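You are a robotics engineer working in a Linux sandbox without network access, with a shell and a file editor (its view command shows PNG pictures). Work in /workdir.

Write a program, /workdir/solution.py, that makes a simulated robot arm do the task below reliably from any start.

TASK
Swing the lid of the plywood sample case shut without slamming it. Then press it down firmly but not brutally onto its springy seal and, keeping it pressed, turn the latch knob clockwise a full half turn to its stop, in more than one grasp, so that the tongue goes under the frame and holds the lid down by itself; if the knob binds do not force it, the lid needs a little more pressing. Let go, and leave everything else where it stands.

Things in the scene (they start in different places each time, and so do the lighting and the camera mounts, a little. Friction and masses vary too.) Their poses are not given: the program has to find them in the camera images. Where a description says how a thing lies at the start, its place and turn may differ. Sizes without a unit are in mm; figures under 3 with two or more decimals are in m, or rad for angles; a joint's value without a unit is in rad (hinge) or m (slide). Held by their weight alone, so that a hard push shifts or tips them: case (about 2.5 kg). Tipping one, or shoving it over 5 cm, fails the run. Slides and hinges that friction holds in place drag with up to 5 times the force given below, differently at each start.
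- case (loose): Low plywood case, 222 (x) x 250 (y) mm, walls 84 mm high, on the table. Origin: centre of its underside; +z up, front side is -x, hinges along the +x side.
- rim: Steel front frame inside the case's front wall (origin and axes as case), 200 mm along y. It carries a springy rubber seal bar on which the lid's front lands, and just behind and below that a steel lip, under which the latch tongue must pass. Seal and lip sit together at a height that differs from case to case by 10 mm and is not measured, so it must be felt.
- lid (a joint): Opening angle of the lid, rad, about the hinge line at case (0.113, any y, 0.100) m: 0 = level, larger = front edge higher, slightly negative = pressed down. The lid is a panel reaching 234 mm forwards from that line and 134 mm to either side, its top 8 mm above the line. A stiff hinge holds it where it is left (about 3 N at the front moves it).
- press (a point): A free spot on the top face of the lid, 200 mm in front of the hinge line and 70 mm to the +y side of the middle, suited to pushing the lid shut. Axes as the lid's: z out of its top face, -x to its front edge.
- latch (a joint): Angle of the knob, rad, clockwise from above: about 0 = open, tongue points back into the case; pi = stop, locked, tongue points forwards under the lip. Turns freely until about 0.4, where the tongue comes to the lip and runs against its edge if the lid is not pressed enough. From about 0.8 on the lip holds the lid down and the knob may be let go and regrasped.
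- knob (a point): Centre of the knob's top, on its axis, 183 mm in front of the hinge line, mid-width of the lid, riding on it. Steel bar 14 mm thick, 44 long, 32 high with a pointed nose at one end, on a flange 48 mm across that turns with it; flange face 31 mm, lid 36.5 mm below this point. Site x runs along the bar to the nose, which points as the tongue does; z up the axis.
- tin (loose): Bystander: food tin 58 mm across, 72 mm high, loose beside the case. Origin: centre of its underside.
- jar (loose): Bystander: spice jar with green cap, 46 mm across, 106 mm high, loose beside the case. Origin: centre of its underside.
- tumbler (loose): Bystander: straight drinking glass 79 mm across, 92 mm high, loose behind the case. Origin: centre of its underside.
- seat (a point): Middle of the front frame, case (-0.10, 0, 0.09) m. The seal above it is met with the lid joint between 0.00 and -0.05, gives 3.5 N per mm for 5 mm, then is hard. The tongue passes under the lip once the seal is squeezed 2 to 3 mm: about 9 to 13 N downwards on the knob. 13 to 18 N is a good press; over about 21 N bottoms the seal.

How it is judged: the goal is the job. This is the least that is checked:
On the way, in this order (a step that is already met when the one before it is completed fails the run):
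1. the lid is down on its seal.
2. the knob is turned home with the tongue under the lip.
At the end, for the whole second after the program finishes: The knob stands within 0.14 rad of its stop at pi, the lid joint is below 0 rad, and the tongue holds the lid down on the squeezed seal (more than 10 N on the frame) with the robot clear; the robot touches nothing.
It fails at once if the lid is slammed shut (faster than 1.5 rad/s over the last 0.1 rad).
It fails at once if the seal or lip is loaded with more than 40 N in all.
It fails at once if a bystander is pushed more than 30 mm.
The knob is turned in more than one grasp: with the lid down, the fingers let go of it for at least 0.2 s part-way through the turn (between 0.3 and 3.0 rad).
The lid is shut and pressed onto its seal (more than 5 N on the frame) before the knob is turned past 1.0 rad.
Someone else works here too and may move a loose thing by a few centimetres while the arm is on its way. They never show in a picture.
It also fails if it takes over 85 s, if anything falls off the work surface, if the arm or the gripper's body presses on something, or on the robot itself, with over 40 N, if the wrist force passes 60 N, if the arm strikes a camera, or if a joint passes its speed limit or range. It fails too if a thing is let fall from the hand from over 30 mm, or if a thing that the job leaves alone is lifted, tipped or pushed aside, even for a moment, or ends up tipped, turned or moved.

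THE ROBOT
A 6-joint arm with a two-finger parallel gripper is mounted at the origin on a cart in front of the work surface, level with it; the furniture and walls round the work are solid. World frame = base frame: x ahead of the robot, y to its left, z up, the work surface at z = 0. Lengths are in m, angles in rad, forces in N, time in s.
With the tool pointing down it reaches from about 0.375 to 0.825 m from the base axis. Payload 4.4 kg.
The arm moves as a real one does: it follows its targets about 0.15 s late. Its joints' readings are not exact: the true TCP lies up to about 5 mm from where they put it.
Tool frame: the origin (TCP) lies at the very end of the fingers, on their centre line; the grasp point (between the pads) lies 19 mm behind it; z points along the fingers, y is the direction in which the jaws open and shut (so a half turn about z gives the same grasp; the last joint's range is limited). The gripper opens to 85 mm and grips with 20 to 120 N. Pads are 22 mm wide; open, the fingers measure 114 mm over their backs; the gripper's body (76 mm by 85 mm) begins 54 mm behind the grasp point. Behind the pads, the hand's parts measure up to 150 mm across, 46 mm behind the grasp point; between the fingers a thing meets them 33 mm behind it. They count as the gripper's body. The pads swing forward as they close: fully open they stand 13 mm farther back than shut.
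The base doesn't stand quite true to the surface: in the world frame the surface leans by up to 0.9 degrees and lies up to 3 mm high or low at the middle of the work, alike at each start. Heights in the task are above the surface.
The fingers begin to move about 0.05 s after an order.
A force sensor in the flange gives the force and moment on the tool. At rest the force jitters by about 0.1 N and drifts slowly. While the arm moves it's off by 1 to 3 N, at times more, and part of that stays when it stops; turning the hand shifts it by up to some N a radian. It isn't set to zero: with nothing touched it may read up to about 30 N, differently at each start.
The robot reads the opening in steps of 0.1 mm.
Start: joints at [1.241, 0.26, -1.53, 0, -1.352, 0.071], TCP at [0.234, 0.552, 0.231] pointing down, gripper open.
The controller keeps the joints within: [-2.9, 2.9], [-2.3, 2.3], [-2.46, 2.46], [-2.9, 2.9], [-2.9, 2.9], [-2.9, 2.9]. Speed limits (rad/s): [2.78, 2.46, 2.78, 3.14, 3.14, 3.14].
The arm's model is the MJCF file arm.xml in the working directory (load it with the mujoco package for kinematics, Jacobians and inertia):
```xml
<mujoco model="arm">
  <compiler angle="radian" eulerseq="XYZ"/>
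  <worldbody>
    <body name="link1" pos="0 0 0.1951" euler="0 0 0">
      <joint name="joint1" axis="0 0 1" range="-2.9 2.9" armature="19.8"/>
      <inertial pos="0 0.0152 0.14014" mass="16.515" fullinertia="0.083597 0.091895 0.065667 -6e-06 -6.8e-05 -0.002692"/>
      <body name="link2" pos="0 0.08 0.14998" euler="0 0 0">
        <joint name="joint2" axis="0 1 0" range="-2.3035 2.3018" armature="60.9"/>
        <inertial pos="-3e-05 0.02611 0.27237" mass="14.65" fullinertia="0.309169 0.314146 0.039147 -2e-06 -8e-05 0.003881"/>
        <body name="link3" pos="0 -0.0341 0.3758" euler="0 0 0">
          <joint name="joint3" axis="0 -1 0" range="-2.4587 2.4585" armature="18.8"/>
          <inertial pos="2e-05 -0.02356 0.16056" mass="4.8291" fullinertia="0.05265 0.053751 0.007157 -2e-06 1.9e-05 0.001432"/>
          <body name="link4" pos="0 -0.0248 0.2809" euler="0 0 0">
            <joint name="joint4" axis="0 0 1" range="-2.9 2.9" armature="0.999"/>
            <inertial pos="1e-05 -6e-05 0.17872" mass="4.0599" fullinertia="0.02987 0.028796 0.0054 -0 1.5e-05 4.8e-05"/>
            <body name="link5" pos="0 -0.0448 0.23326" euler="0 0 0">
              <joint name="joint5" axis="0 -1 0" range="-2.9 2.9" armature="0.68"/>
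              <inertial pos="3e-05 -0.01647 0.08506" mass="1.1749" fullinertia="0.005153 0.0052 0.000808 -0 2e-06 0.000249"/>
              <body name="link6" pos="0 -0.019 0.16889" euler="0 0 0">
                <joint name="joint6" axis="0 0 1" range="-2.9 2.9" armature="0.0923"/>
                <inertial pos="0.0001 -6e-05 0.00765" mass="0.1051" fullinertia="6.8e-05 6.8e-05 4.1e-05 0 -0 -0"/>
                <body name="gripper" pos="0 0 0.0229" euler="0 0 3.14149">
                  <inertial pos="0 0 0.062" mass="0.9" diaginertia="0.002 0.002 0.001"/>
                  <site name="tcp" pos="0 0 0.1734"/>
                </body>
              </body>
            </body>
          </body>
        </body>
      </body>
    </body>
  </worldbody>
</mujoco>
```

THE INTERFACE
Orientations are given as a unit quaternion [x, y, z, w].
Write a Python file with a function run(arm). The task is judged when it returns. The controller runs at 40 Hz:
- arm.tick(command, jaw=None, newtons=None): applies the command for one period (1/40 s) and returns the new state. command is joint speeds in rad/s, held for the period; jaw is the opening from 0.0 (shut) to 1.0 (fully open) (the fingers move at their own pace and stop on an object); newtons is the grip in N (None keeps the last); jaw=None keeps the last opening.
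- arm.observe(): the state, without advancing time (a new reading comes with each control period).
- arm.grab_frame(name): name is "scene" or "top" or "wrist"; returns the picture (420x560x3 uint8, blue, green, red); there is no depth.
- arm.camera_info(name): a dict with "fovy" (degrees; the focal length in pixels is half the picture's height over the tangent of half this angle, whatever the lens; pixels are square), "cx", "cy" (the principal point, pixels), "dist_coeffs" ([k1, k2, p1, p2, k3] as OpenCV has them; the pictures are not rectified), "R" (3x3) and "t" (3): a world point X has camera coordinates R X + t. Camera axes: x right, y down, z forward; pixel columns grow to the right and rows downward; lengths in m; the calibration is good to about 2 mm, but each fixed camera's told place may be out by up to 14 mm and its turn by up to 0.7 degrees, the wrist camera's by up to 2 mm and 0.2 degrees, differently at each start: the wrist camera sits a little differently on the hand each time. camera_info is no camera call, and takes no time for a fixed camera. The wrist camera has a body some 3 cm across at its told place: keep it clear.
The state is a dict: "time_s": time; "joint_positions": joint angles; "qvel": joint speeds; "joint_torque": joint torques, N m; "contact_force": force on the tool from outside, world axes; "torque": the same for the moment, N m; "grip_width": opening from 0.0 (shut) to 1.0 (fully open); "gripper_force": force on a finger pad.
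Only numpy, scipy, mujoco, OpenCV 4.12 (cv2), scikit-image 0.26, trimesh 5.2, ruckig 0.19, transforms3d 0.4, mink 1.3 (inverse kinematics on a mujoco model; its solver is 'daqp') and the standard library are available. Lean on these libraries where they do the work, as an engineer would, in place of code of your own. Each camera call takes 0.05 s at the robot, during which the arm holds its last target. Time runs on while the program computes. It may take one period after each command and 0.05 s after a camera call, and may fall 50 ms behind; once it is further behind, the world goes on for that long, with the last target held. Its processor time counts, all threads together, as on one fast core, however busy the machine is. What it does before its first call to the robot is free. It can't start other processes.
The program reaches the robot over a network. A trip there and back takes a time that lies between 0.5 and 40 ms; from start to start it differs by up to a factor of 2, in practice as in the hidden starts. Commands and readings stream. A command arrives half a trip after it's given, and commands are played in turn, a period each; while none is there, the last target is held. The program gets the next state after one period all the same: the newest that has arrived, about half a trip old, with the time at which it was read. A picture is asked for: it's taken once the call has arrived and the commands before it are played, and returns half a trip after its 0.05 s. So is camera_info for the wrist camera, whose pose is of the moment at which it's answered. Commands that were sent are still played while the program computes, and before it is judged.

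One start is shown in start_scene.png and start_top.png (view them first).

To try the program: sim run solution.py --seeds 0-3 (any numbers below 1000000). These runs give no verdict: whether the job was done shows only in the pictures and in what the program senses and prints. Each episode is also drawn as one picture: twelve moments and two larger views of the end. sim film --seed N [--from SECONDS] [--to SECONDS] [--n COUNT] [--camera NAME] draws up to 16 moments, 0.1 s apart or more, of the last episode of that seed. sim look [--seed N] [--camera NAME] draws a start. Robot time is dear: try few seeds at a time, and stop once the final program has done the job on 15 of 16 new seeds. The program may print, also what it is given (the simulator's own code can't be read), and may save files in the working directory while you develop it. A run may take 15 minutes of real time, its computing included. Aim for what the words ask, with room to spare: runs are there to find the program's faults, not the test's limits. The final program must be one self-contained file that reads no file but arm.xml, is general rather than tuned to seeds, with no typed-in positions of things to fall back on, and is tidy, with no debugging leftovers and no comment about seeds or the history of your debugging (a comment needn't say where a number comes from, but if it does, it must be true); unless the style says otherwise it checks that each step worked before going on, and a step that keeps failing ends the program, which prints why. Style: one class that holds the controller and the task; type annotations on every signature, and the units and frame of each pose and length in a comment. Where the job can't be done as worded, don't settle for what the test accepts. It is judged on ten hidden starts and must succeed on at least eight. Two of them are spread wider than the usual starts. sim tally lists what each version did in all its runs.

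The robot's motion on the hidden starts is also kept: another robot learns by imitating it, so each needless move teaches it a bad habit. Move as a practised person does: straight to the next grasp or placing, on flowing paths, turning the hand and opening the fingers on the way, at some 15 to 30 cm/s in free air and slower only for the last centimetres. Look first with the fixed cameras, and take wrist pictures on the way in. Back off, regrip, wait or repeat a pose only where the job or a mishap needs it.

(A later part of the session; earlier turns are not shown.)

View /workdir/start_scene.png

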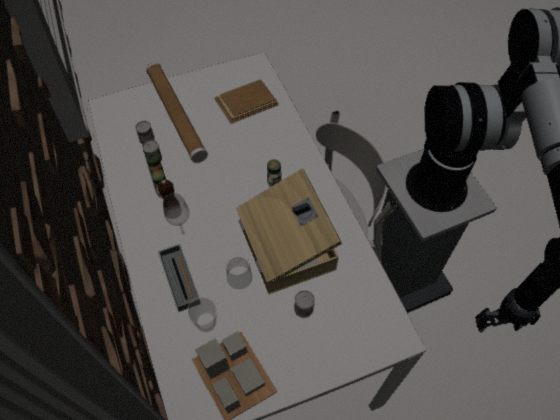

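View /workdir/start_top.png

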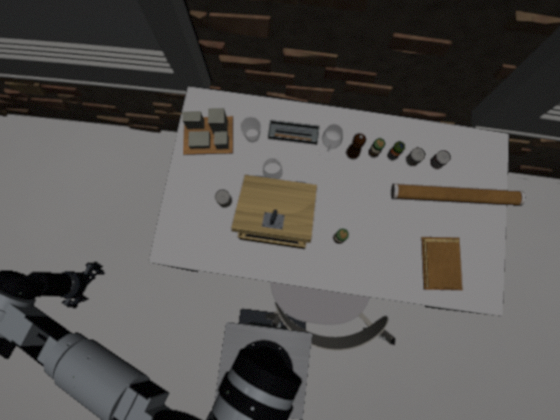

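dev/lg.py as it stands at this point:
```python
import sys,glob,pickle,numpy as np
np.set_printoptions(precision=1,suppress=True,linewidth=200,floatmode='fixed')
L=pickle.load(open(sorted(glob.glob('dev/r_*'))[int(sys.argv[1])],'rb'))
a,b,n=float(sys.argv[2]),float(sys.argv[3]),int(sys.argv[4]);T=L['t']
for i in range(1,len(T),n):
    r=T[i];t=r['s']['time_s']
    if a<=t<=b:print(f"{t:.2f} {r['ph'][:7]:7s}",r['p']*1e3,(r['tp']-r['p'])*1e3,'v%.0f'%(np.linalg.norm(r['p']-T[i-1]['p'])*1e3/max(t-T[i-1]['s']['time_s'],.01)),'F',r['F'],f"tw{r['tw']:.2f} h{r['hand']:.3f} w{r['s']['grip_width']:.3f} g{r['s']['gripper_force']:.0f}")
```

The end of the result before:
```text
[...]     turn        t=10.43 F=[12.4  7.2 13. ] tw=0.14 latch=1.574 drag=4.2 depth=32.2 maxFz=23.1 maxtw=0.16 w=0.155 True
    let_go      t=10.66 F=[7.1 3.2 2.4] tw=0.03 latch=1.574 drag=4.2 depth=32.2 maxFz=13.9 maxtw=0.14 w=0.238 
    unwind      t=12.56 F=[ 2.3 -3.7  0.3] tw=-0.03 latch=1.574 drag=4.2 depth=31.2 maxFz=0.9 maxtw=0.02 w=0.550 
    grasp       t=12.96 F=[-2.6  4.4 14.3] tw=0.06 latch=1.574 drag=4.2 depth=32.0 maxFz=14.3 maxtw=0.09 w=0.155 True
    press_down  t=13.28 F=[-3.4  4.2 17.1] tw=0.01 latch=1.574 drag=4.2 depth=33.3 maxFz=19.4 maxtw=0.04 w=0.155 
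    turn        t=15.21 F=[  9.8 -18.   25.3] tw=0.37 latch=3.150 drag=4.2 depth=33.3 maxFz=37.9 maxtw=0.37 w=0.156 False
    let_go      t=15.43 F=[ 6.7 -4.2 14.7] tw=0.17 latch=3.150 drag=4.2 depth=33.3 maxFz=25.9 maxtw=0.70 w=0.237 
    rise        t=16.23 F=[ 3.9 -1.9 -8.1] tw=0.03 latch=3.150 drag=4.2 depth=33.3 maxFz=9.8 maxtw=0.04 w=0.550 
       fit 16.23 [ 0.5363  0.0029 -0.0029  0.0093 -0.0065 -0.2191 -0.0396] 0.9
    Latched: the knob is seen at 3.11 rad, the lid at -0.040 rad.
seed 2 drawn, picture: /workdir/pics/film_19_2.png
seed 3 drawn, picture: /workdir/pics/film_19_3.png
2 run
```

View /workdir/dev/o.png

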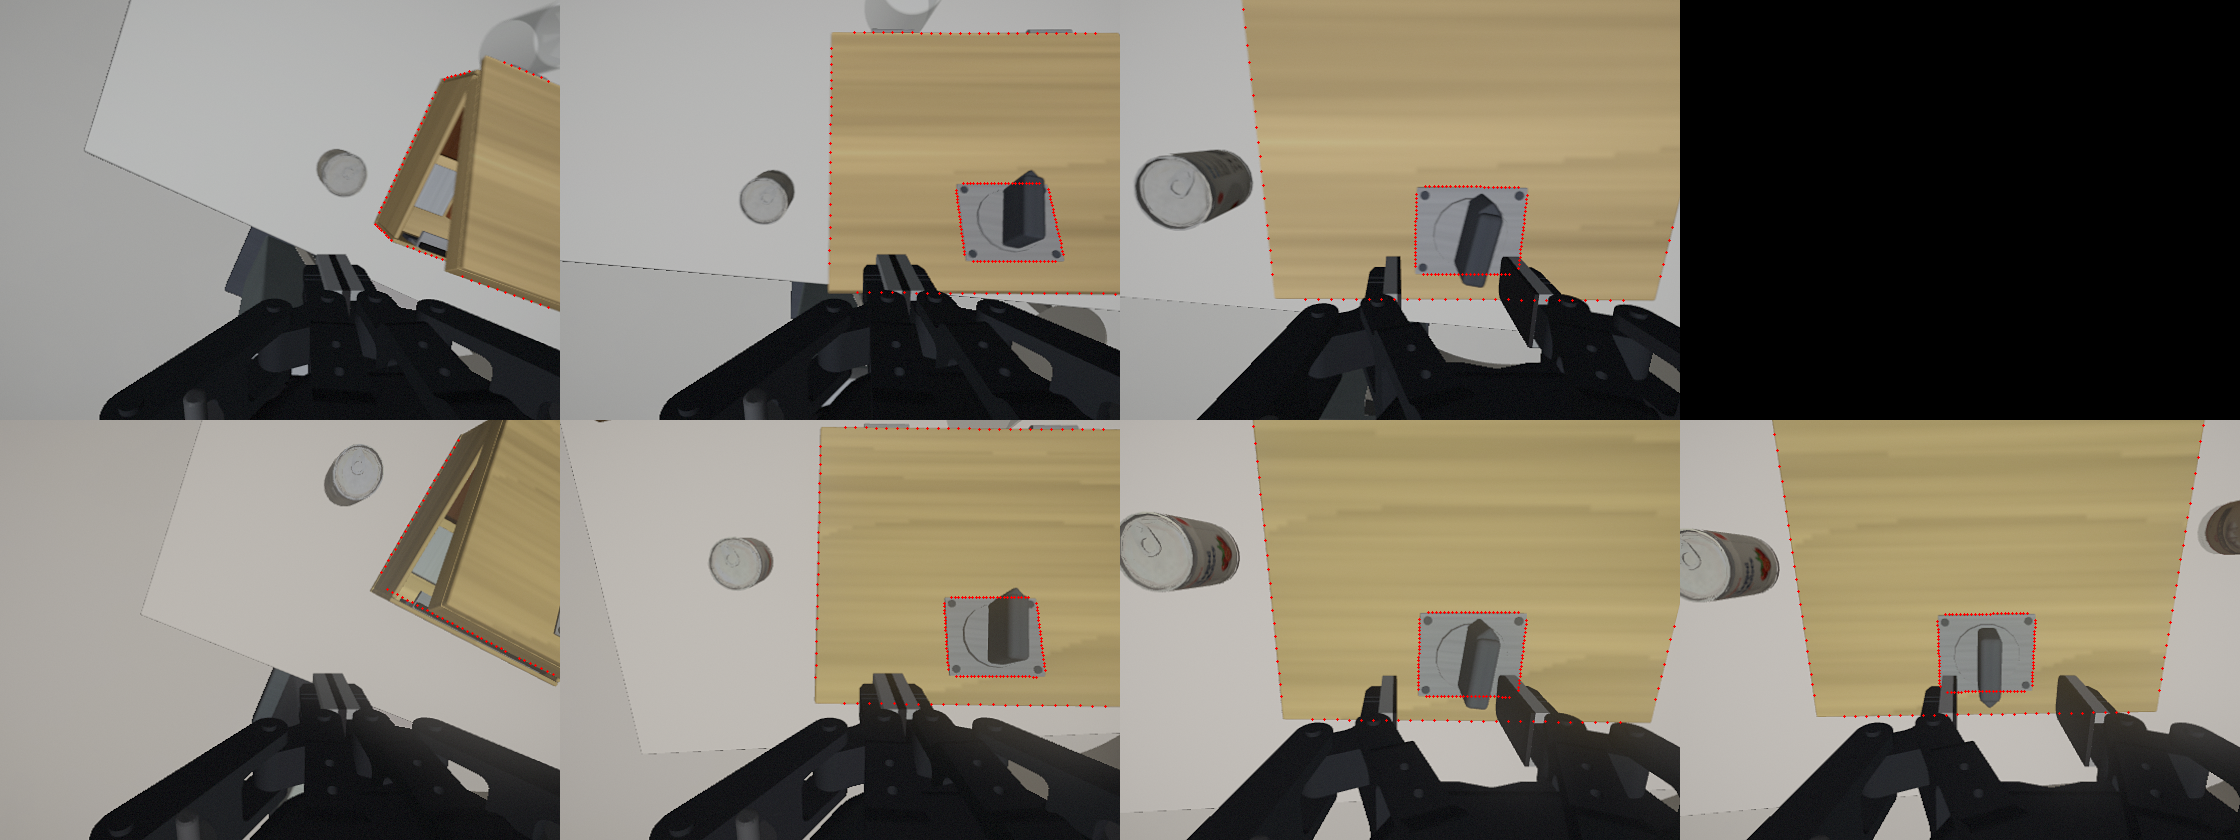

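```bash
cd /workdir; ls -t dev/r_* | head -2; python dev/lg.py -1 4.3 15.7 3 | awk '$2!="unwind" || NR%4==0'
```

```text
dev/r_1799218026.111.pkl
dev/r_1799218025.341.pkl
4.33 shut_li [476.4  89.3 106.2] [-0.9 -0.1 -3.3] v5 F [-3.5 -0.4  3.9] tw-0.01 h0.000 w0.000 g2
4.41 shut_li [476.6  89.3 105.8] [-1.1 -0.2 -3.8] v7 F [-3.7 -0.8  4.0] tw-0.02 h0.000 w0.000 g2
4.48 shut_li [476.6  89.4 105.1] [-1.1 -0.2 -3.8] v12 F [-3.9 -0.4  4.5] tw-0.02 h0.000 w0.000 g2
4.56 shut_li [476.6  89.3 103.9] [-1.1 -0.1 -3.5] v17 F [-3.1  0.2  4.1] tw-0.01 h0.001 w0.000 g2
4.63 shut_li [476.5  89.4 102.6] [-1.0 -0.2 -3.0] v17 F [-0.8  0.2  4.2] tw-0.00 h0.000 w0.000 g2
4.71 shut_li [476.5  89.5 101.5] [-1.0 -0.3 -2.7] v14 F [ 1.2 -3.3  6.2] tw-0.02 h-0.000 w0.000 g4
4.78 reach_k [476.5  89.6 100.6] [-1.0 -0.3 -1.9] v10 F [ 0.5 -4.7 10.7] tw-0.03 h-0.000 w0.000 g6
4.86 reach_k [476.5  89.6 100.0] [-1.0 -0.4  2.7] v8 F [-1.0 -4.0 14.6] tw-0.03 h-0.000 w0.000 g7
4.93 reach_k [476.5  89.5  99.7] [-1.1 -1.1 10.8] v0 F [-0.5 -3.9 16.0] tw-0.02 h-0.000 w0.000 g7
5.01 reach_k [476.5  89.5  99.8] [-1.4 -3.4 22.3] v2 F [-0.1 -3.9 15.0] tw-0.02 h-0.000 w0.000 g6
5.08 reach_k [473.5  88.8 101.2] [ 1.0 -7.1 32.8] v75 F [2.3 0.5 1.6] tw0.01 h-0.000 w0.000 g0
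5.16 reach_k [468.0  87.3 106.7] [  5.5 -12.3  38.1] v118 F [-0.1  0.1 -1.4] tw0.00 h-0.001 w0.084 g0
5.23 reach_k [467.0  85.0 118.3] [  5.2 -19.2  35.1] v186 F [-1.0  0.4 -1.3] tw0.00 h-0.004 w0.214 g0
5.31 reach_k [469.8  80.4 134.3] [  0.8 -26.1  24.3] v237 F [ 0.3  0.4 -0.6] tw0.00 h-0.004 w0.345 g0
5.38 reach_k [473.0  72.8 149.7] [ -4.2 -31.0   8.5] v227 F [0.4 1.0 0.7] tw-0.00 h-0.003 w0.477 g0
5.46 reach_k [476.4  61.8 162.2] [ -9.1 -30.6 -10.5] v225 F [-0.4  1.0  0.9] tw0.00 h-0.002 w0.549 g0
5.53 reach_k [478.2  49.2 168.6] [-12.2 -26.8 -32.8] v179 F [0.3 0.8 1.3] tw0.00 h-0.000 w0.550 g0
5.71 reach_k [469.0  24.5 147.8] [ -3.3  -5.1 -25.9] v223 F [ 0.1 -0.2  1.0] tw0.00 h0.004 w0.550 g0
5.78 reach_k [464.4  20.9 136.2] [  1.2  -2.4 -21.2] v148 F [-0.9 -0.4  0.5] tw0.00 h0.019 w0.550 g0
5.86 reach_k [465.2  19.6 126.1] [  0.3  -1.5 -15.0] v134 F [-0.2  0.0  0.3] tw0.00 h0.037 w0.550 g0
5.93 grasp   [464.8  18.8 116.9] [ 0.7 -0.7 -6.4] v117 F [ 0.2  0.8 -0.3] tw-0.00 h0.046 w0.550 g0
6.01 grasp   [463.4  18.0 110.2] [ 2.2 -0.0 -0.0] v75 F [ 0.2  0.2 -0.1] tw0.00 h0.050 w0.509 g0
6.08 grasp   [462.9  17.6 107.6] [2.7 0.4 2.3] v17 F [-0.2  0.1  0.0] tw0.00 h0.052 w0.380 g0
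6.16 grasp   [463.6  17.4 107.3] [2.0 0.5 2.4] v12 F [0.2 0.1 0.5] tw-0.00 h0.053 w0.249 g0
6.23 grasp   [464.2  17.3 107.6] [1.4 0.6 2.0] v11 F [-2.0  2.6  2.6] tw-0.04 h0.053 w0.155 g52
6.31 press_d [464.4  17.3 108.2] [1.1 0.6 1.2] v10 F [-6.1 -0.9 -1.6] tw-0.03 h0.053 w0.155 g51
6.38 press_d [464.7  17.3 108.7] [0.9 0.6 0.3] v7 F [-5.3 -0.7 -5.4] tw-0.05 h0.053 w0.155 g51
6.46 press_d [465.1  17.4 108.9] [ 0.5  0.5 -0.1] v7 F [-4.1 -1.1 -6.7] tw-0.11 h0.054 w0.155 g50
6.53 press_d [465.1  17.4 108.7] [ 0.5  0.5 -0.3] v2 F [-5.8 -0.4  2.8] tw-0.11 h0.054 w0.155 g52
6.61 press_d [465.1  17.4 108.7] [ 0.5  0.5 -0.5] v1 F [-7.0 -0.2  4.9] tw-0.10 h0.054 w0.155 g52
6.68 press_d [465.2  17.4 108.6] [ 0.5  0.5 -0.8] v1 F [-8.3 -0.1  5.4] tw-0.10 h0.054 w0.155 g52
6.76 press_d [465.2  17.4 108.5] [ 0.5  0.5 -0.9] v2 F [-9.0 -0.1  6.0] tw-0.11 h0.054 w0.155 g52
6.83 press_d [465.2  17.4 108.4] [ 0.5  0.5 -1.1] v2 F [-10.2  -0.2   6.7] tw-0.10 h0.054 w0.155 g52
6.91 press_d [465.2  17.4 108.3] [ 0.5  0.5 -1.3] v1 F [-11.1  -0.2   7.1] tw-0.10 h0.054 w0.155 g52
6.98 press_d [465.4  17.4 108.2] [ 0.3  0.5 -1.5] v5 F [-10.3  -0.4   7.3] tw-0.11 h0.054 w0.155 g52
7.06 press_d [465.6  17.4 108.2] [ 0.1  0.5 -1.8] v2 F [-10.1  -1.3   7.4] tw-0.11 h0.054 w0.155 g52
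7.13 press_d [465.8  17.4 108.1] [-0.0  0.5 -2.1] v2 F [-10.3  -1.6   7.5] tw-0.12 h0.054 w0.155 g52
7.21 press_d [465.9  17.5 108.1] [-0.1  0.5 -2.3] v2 F [-10.1  -1.4   7.8] tw-0.12 h0.054 w0.155 g52
7.28 press_d [466.0  17.5 108.0] [-0.2  0.4 -2.5] v2 F [-10.1  -1.7   8.1] tw-0.11 h0.054 w0.155 g53
7.36 press_d [466.1  17.5 107.9] [-0.4  0.4 -2.7] v2 F [-10.7  -1.6   8.0] tw-0.12 h0.054 w0.155 g53
7.43 press_d [466.2  17.5 107.9] [-0.5  0.4 -3.0] v2 F [-10.7  -1.4   8.4] tw-0.11 h0.054 w0.155 g53
7.51 press_d [466.4  17.5 107.8] [-0.6  0.4 -3.2] v2 F [-11.0  -1.7   8.4] tw-0.11 h0.054 w0.155 g53
7.58 press_d [466.5  17.5 107.7] [-0.7  0.4 -3.4] v2 F [-10.7  -1.7   8.8] tw-0.12 h0.054 w0.155 g53
7.66 press_d [466.6  17.6 107.6] [-0.8  0.4 -3.7] v2 F [-10.6  -1.7   9.2] tw-0.12 h0.054 w0.155 g53
7.73 press_d [466.8  17.6 107.6] [-0.9  0.3 -3.9] v2 F [-10.8  -1.5   9.9] tw-0.11 h0.054 w0.155 g53
7.81 press_d [466.9  17.6 107.5] [-1.1  0.3 -4.1] v2 F [-11.0  -1.5   9.9] tw-0.11 h0.054 w0.155 g53
7.88 press_d [467.0  17.6 107.4] [-1.2  0.3 -4.4] v2 F [-10.9  -1.5  10.2] tw-0.11 h0.054 w0.155 g53
7.96 press_d [467.2  17.6 107.4] [-1.3  0.3 -4.6] v2 F [-10.9  -1.6  10.6] tw-0.11 h0.054 w0.155 g53
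8.03 press_d [467.2  17.6 107.1] [-1.3  0.3 -4.6] v4 F [-11.4  -1.3  11.6] tw-0.11 h0.054 w0.155 g53
8.11 press_d [467.2  17.6 106.7] [-1.3  0.3 -4.5] v5 F [-12.0  -1.1  13.8] tw-0.11 h0.054 w0.155 g53
8.18 press_d [467.2  17.6 106.4] [-1.3  0.3 -4.5] v4 F [-13.0  -1.0  15.3] tw-0.11 h0.054 w0.155 g54
8.26 press_d [467.1  17.6 106.1] [-1.2  0.3 -4.5] v4 F [-14.0  -0.5  16.8] tw-0.11 h0.054 w0.155 g54
8.33 press_d [467.2  17.6 105.9] [-1.2  0.3 -4.6] v3 F [-14.5  -0.3  18.4] tw-0.11 h0.054 w0.155 g54
8.41 turn    [467.1  17.6 105.6] [-1.2  0.3 -4.6] v3 F [-15.3  -0.4  19.9] tw-0.11 h0.054 w0.155 g54
8.48 turn    [467.1  17.6 105.4] [-1.2  0.3 -4.3] v3 F [-16.3   0.0  21.1] tw-0.11 h0.054 w0.155 g54
8.56 turn    [467.3  17.7 105.2] [-1.4  0.3 -4.1] v5 F [-15.2   0.2  21.6] tw0.03 h0.060 w0.155 g54
8.63 turn    [467.4  17.7 105.2] [-1.5  0.2 -4.1] v1 F [-14.2   1.4  22.1] tw0.10 h0.083 w0.155 g54
8.71 turn    [467.5  17.7 105.2] [-1.5  0.2 -4.1] v1 F [-14.6   4.6  23.1] tw0.11 h0.131 w0.155 g55
8.78 turn    [467.6  17.7 105.2] [-1.7  0.2 -4.1] v4 F [-13.8   7.9  22.2] tw0.12 h0.199 w0.155 g54
8.86 turn    [467.8  17.8 105.2] [-1.8  0.1 -4.1] v1 F [-12.2   7.6  21.5] tw0.12 h0.266 w0.155 g54
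8.93 turn    [467.9  17.8 105.2] [-1.9  0.1 -4.1] v1 F [-11.0   8.8  20.9] tw0.12 h0.319 w0.155 g54
9.01 turn    [467.9  17.8 105.2] [-2.0  0.1 -4.1] v1 F [-9.5  9.3 20.5] tw0.12 h0.356 w0.155 g54
9.08 turn    [468.0  17.8 105.2] [-2.1  0.1 -4.1] v1 F [-9.8 10.8 20.2] tw0.13 h0.384 w0.155 g54
9.16 turn    [468.0  17.8 105.2] [-2.1  0.1 -4.1] v1 F [-9.4 10.2 20.0] tw0.12 h0.409 w0.155 g54
9.23 turn    [468.1  17.8 105.2] [-2.2  0.1 -4.1] v1 F [-9.3 10.7 20.0] tw0.12 h0.432 w0.155 g54
9.31 turn    [468.1  17.8 105.2] [-2.2  0.1 -4.1] v1 F [-8.9 11.1 20.0] tw0.12 h0.455 w0.155 g54
9.38 turn    [468.2  17.8 105.2] [-2.2  0.1 -4.1] v1 F [-8.6 11.3 19.3] tw0.12 h0.477 w0.155 g54
9.46 turn    [468.2  17.9 105.2] [-2.3  0.1 -4.1] v1 F [-7.9 11.6 19.4] tw0.13 h0.500 w0.155 g54
9.53 turn    [468.3  17.9 105.2] [-2.3  0.1 -4.1] v1 F [-6.9 11.6 20.0] tw0.13 h0.526 w0.155 g54
9.61 turn    [468.3  17.9 105.2] [-2.4  0.0 -4.1] v1 F [-6.6 11.9 19.3] tw0.13 h0.563 w0.155 g54
9.68 turn    [468.4  17.9 105.2] [-2.5  0.0 -4.1] v1 F [-5.4 12.8 18.9] tw0.14 h0.617 w0.155 g54
9.76 turn    [468.6  17.9 105.2] [-2.6  0.0 -4.1] v2 F [-4.2 12.8 18.9] tw0.15 h0.691 w0.155 g54
9.83 turn    [468.7  17.9 105.2] [-2.8 -0.0 -4.2] v2 F [-2.3 13.7 17.5] tw0.15 h0.785 w0.155 g54
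9.91 turn    [468.9  17.9 105.3] [-3.0 -0.0 -4.2] v2 F [-0.1 13.4 17.5] tw0.15 h0.889 w0.155 g53
9.98 turn    [469.1  18.0 105.3] [-3.2 -0.1 -4.2] v3 F [ 1.8 13.3 16.7] tw0.15 h0.999 w0.155 g53
10.06 turn    [469.3  18.0 105.3] [-3.3 -0.1 -4.2] v3 F [ 4.2 13.5 15.3] tw0.15 h1.109 w0.155 g53
10.13 turn    [469.5  18.0 105.3] [-3.5 -0.1 -4.2] v2 F [ 6.6 12.3 15.3] tw0.15 h1.213 w0.155 g53
10.21 turn    [469.6  18.0 105.3] [-3.7 -0.1 -4.2] v2 F [ 8.9 10.9 14.5] tw0.16 h1.306 w0.155 g53
10.28 turn    [469.8  18.0 105.3] [-3.8 -0.1 -4.3] v2 F [10.5  8.7 14.5] tw0.15 h1.386 w0.155 g53
10.36 turn    [469.9  18.0 105.4] [-3.9 -0.1 -4.3] v1 F [11.4  7.7 13.7] tw0.15 h1.452 w0.155 g53
10.43 turn    [469.9  18.0 105.4] [-4.0 -0.1 -4.3] v1 F [12.4  7.2 13.0] tw0.14 h1.503 w0.155 g53
10.51 let_go  [470.0  18.0 105.4] [-4.0 -0.1 -4.3] v0 F [12.9  5.4 13.9] tw0.14 h1.539 w0.155 g53
10.58 let_go  [470.0  18.0 105.4] [-4.1 -0.1 -4.3] v0 F [14.3  5.4 13.3] tw0.14 h1.560 w0.155 g53
10.66 let_go  [469.8  18.0 105.2] [-3.9 -0.1 -4.2] v4 F [7.1 3.2 2.4] tw0.03 h1.569 w0.238 g0
10.96 unwind  [468.9  17.9 103.5] [-3.0  0.0 -1.4] v5 F [3.1 2.0 0.5] tw0.01 h1.526 w0.759 g0
11.26 unwind  [468.8  17.9 103.3] [-2.9  0.0 -1.3] v0 F [2.1 1.9 0.3] tw0.02 h1.172 w1.000 g0
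11.56 unwind  [468.8  17.9 103.3] [-2.9  0.0 -1.3] v0 F [0.6 1.4 0.3] tw0.01 h0.558 w1.000 g0
11.86 unwind  [468.8  17.9 103.3] [-2.9  0.0 -1.3] v0 F [-0.4 -0.6 -0.8] tw-0.01 h-0.169 w1.000 g0
12.16 unwind  [468.8  17.9 103.3] [-2.9  0.0 -1.3] v0 F [ 1.2 -2.7  0.3] tw-0.02 h-0.861 w1.000 g0
12.46 unwind  [468.8  17.9 103.3] [-2.9  0.0 -1.3] v0 F [ 1.8 -3.7 -0.2] tw-0.03 h-1.369 w0.634 g0
12.61 grasp   [468.8  17.9 103.3] [-2.9  0.0 -1.4] v0 F [ 0.4 -0.4 -0.2] tw-0.00 h-1.509 w0.550 g0
12.68 grasp   [468.8  17.9 103.3] [-2.9  0.0 -1.5] v0 F [-0.4 -0.6  0.2] tw-0.00 h-1.542 w0.509 g0
12.76 grasp   [468.4  17.8 103.4] [-2.4  0.1 -1.7] v12 F [-5.3  1.7  8.7] tw-0.01 h-1.556 w0.381 g9
12.83 grasp   [468.3  17.8 103.4] [-2.4  0.1 -1.9] v2 F [-0.4  0.1 11.7] tw0.01 h-1.562 w0.251 g11
12.91 grasp   [468.3  17.4 103.4] [-2.4  0.5 -2.0] v24 F [11.2  0.1 12.1] tw0.08 h-1.565 w0.155 g57
12.98 press_d [468.3  17.5 103.5] [-2.4  0.5 -2.3] v0 F [-3.1  4.2 13.3] tw0.04 h-1.566 w0.155 g56
13.06 press_d [468.3  17.5 103.5] [-2.4  0.5 -2.6] v0 F [-3.3  4.1 13.3] tw0.01 h-1.566 w0.155 g56
13.13 press_d [468.3  17.5 103.5] [-2.4  0.5 -2.9] v0 F [-3.3  4.1 13.3] tw0.00 h-1.566 w0.155 g56
13.21 press_d [468.3  17.5 103.5] [-2.4  0.5 -3.2] v0 F [-3.4  4.2 13.4] tw0.00 h-1.566 w0.155 g56
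13.28 press_d [468.3  17.4 103.4] [-2.3  0.5 -3.4] v2 F [-3.4  4.2 17.1] tw0.01 h-1.566 w0.155 g57
13.36 turn    [468.3  17.4 103.2] [-2.3  0.5 -3.2] v2 F [-2.5  5.5 27.5] tw0.01 h-1.566 w0.156 g59
13.43 turn    [468.3  17.4 103.1] [-2.3  0.5 -3.1] v1 F [-1.2  6.0 35.2] tw0.01 h-1.566 w0.156 g61
13.51 turn    [468.3  17.4 103.1] [-2.3  0.5 -3.1] v0 F [-0.3  6.4 37.9] tw0.11 h-1.550 w0.156 g61
13.58 turn    [468.3  17.4 103.1] [-2.3  0.5 -3.1] v1 F [ 1.2  5.6 36.5] tw0.11 h-1.511 w0.156 g61
13.66 turn    [468.3  17.4 103.1] [-2.4  0.5 -3.1] v1 F [ 4.9  4.4 36.3] tw0.12 h-1.446 w0.156 g61
13.73 turn    [468.4  17.4 103.1] [-2.4  0.5 -3.2] v1 F [ 9.0  1.7 34.2] tw0.13 h-1.356 w0.156 g60
13.81 turn    [468.5  17.4 103.2] [-2.5  0.5 -3.2] v1 F [14.7 -1.3 33.1] tw0.14 h-1.252 w0.156 g60
13.88 turn    [468.7  17.2 103.2] [-2.7  0.7 -3.2] v3 F [16.7 -0.7 30.5] tw0.14 h-1.144 w0.156 g59
13.96 turn    [468.7  17.2 103.2] [-2.8  0.7 -3.2] v1 F [18.3 -3.1 29.5] tw0.14 h-1.032 w0.156 g59
14.03 turn    [468.9  17.1 103.2] [-2.9  0.9 -3.2] v2 F [18.0 -4.0 27.9] tw0.14 h-0.921 w0.156 g59
14.11 turn    [469.0  17.0 103.2] [-3.0  0.9 -3.3] v1 F [19.6 -6.9 26.5] tw0.15 h-0.808 w0.156 g58
14.18 turn    [469.0  16.8 103.3] [-3.0  1.1 -3.3] v2 F [21.0 -6.6 24.7] tw0.14 h-0.696 w0.156 g58
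14.26 turn    [468.9  16.8 103.3] [-3.0  1.1 -3.3] v2 F [19.3 -9.8 24.1] tw0.14 h-0.584 w0.156 g58
14.33 turn    [469.0  16.7 103.3] [-3.0  1.2 -3.3] v3 F [ 18.7 -12.6  25.0] tw0.14 h-0.474 w0.156 g58
14.41 turn    [469.0  16.6 103.3] [-3.0  1.3 -3.3] v1 F [ 18.3 -12.2  23.3] tw0.14 h-0.372 w0.156 g58
14.48 turn    [469.0  16.5 103.3] [-3.0  1.4 -3.3] v0 F [ 15.9 -13.2  23.8] tw0.14 h-0.281 w0.156 g58
14.56 turn    [468.9  16.5 103.3] [-3.0  1.4 -3.3] v0 F [ 13.1 -14.8  25.0] tw0.14 h-0.204 w0.156 g58
14.63 turn    [468.9  16.5 103.3] [-2.9  1.4 -3.3] v2 F [ 12.0 -17.1  25.2] tw0.14 h-0.141 w0.156 g58
14.71 turn    [468.9  16.5 103.3] [-2.9  1.4 -3.3] v0 F [ 10.8 -16.9  26.0] tw0.14 h-0.093 w0.156 g58
14.78 turn    [468.9  16.4 103.3] [-2.9  1.5 -3.3] v3 F [ 10.3 -17.8  25.7] tw0.14 h-0.060 w0.156 g58
14.86 turn    [468.9  16.4 103.3] [-2.9  1.5 -3.3] v0 F [ 10.0 -16.1  24.9] tw0.13 h-0.040 w0.156 g58
14.93 turn    [468.9  16.4 103.3] [-2.9  1.5 -3.3] v0 F [  9.3 -16.2  25.0] tw0.13 h-0.026 w0.156 g58
15.01 turn    [468.9  16.4 103.3] [-2.9  1.5 -3.3] v0 F [  9.2 -16.9  24.7] tw0.13 h-0.015 w0.156 g58
15.08 turn    [468.9  16.4 103.3] [-2.9  1.6 -3.3] v0 F [  8.8 -18.2  24.5] tw0.13 h-0.006 w0.156 g58
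15.16 turn    [468.9  16.4 103.3] [-2.9  1.6 -3.3] v0 F [  9.7 -18.2  25.0] tw0.22 h0.003 w0.156 g58
15.23 let_go  [468.9  16.4 103.3] [-2.9  1.5 -3.3] v1 F [  9.2 -16.7  25.5] tw0.45 h0.011 w0.156 g59
15.31 let_go  [468.9  16.4 103.3] [-2.9  1.5 -3.3] v0 F [  8.4 -13.5  25.7] tw0.66 h0.019 w0.156 g60
15.38 let_go  [468.9  16.4 103.3] [-2.9  1.5 -3.3] v1 F [  9.0 -13.7  23.7] tw0.61 h0.016 w0.162 g29
15.46 rise    [468.7  16.5 103.1] [-2.7  1.4 -2.7] v2 F [4.6 0.5 9.8] tw0.04 h0.012 w0.281 g7
15.53 rise    [468.5  16.5 102.8] [-2.5  1.4  1.6] v5 F [4.0 0.2 1.1] tw0.03 h0.010 w0.412 g5
15.61 rise    [468.4  16.5 102.6] [-2.4  1.5  9.7] v2 F [ 3.9 -0.6 -5.8] tw0.03 h0.009 w0.538 g0
15.68 rise    [466.9  16.3 102.5] [-0.9  1.7 21.5] v46 F [ 4.9 -1.4 -8.7] tw0.04 h0.008 w0.550 g0
```

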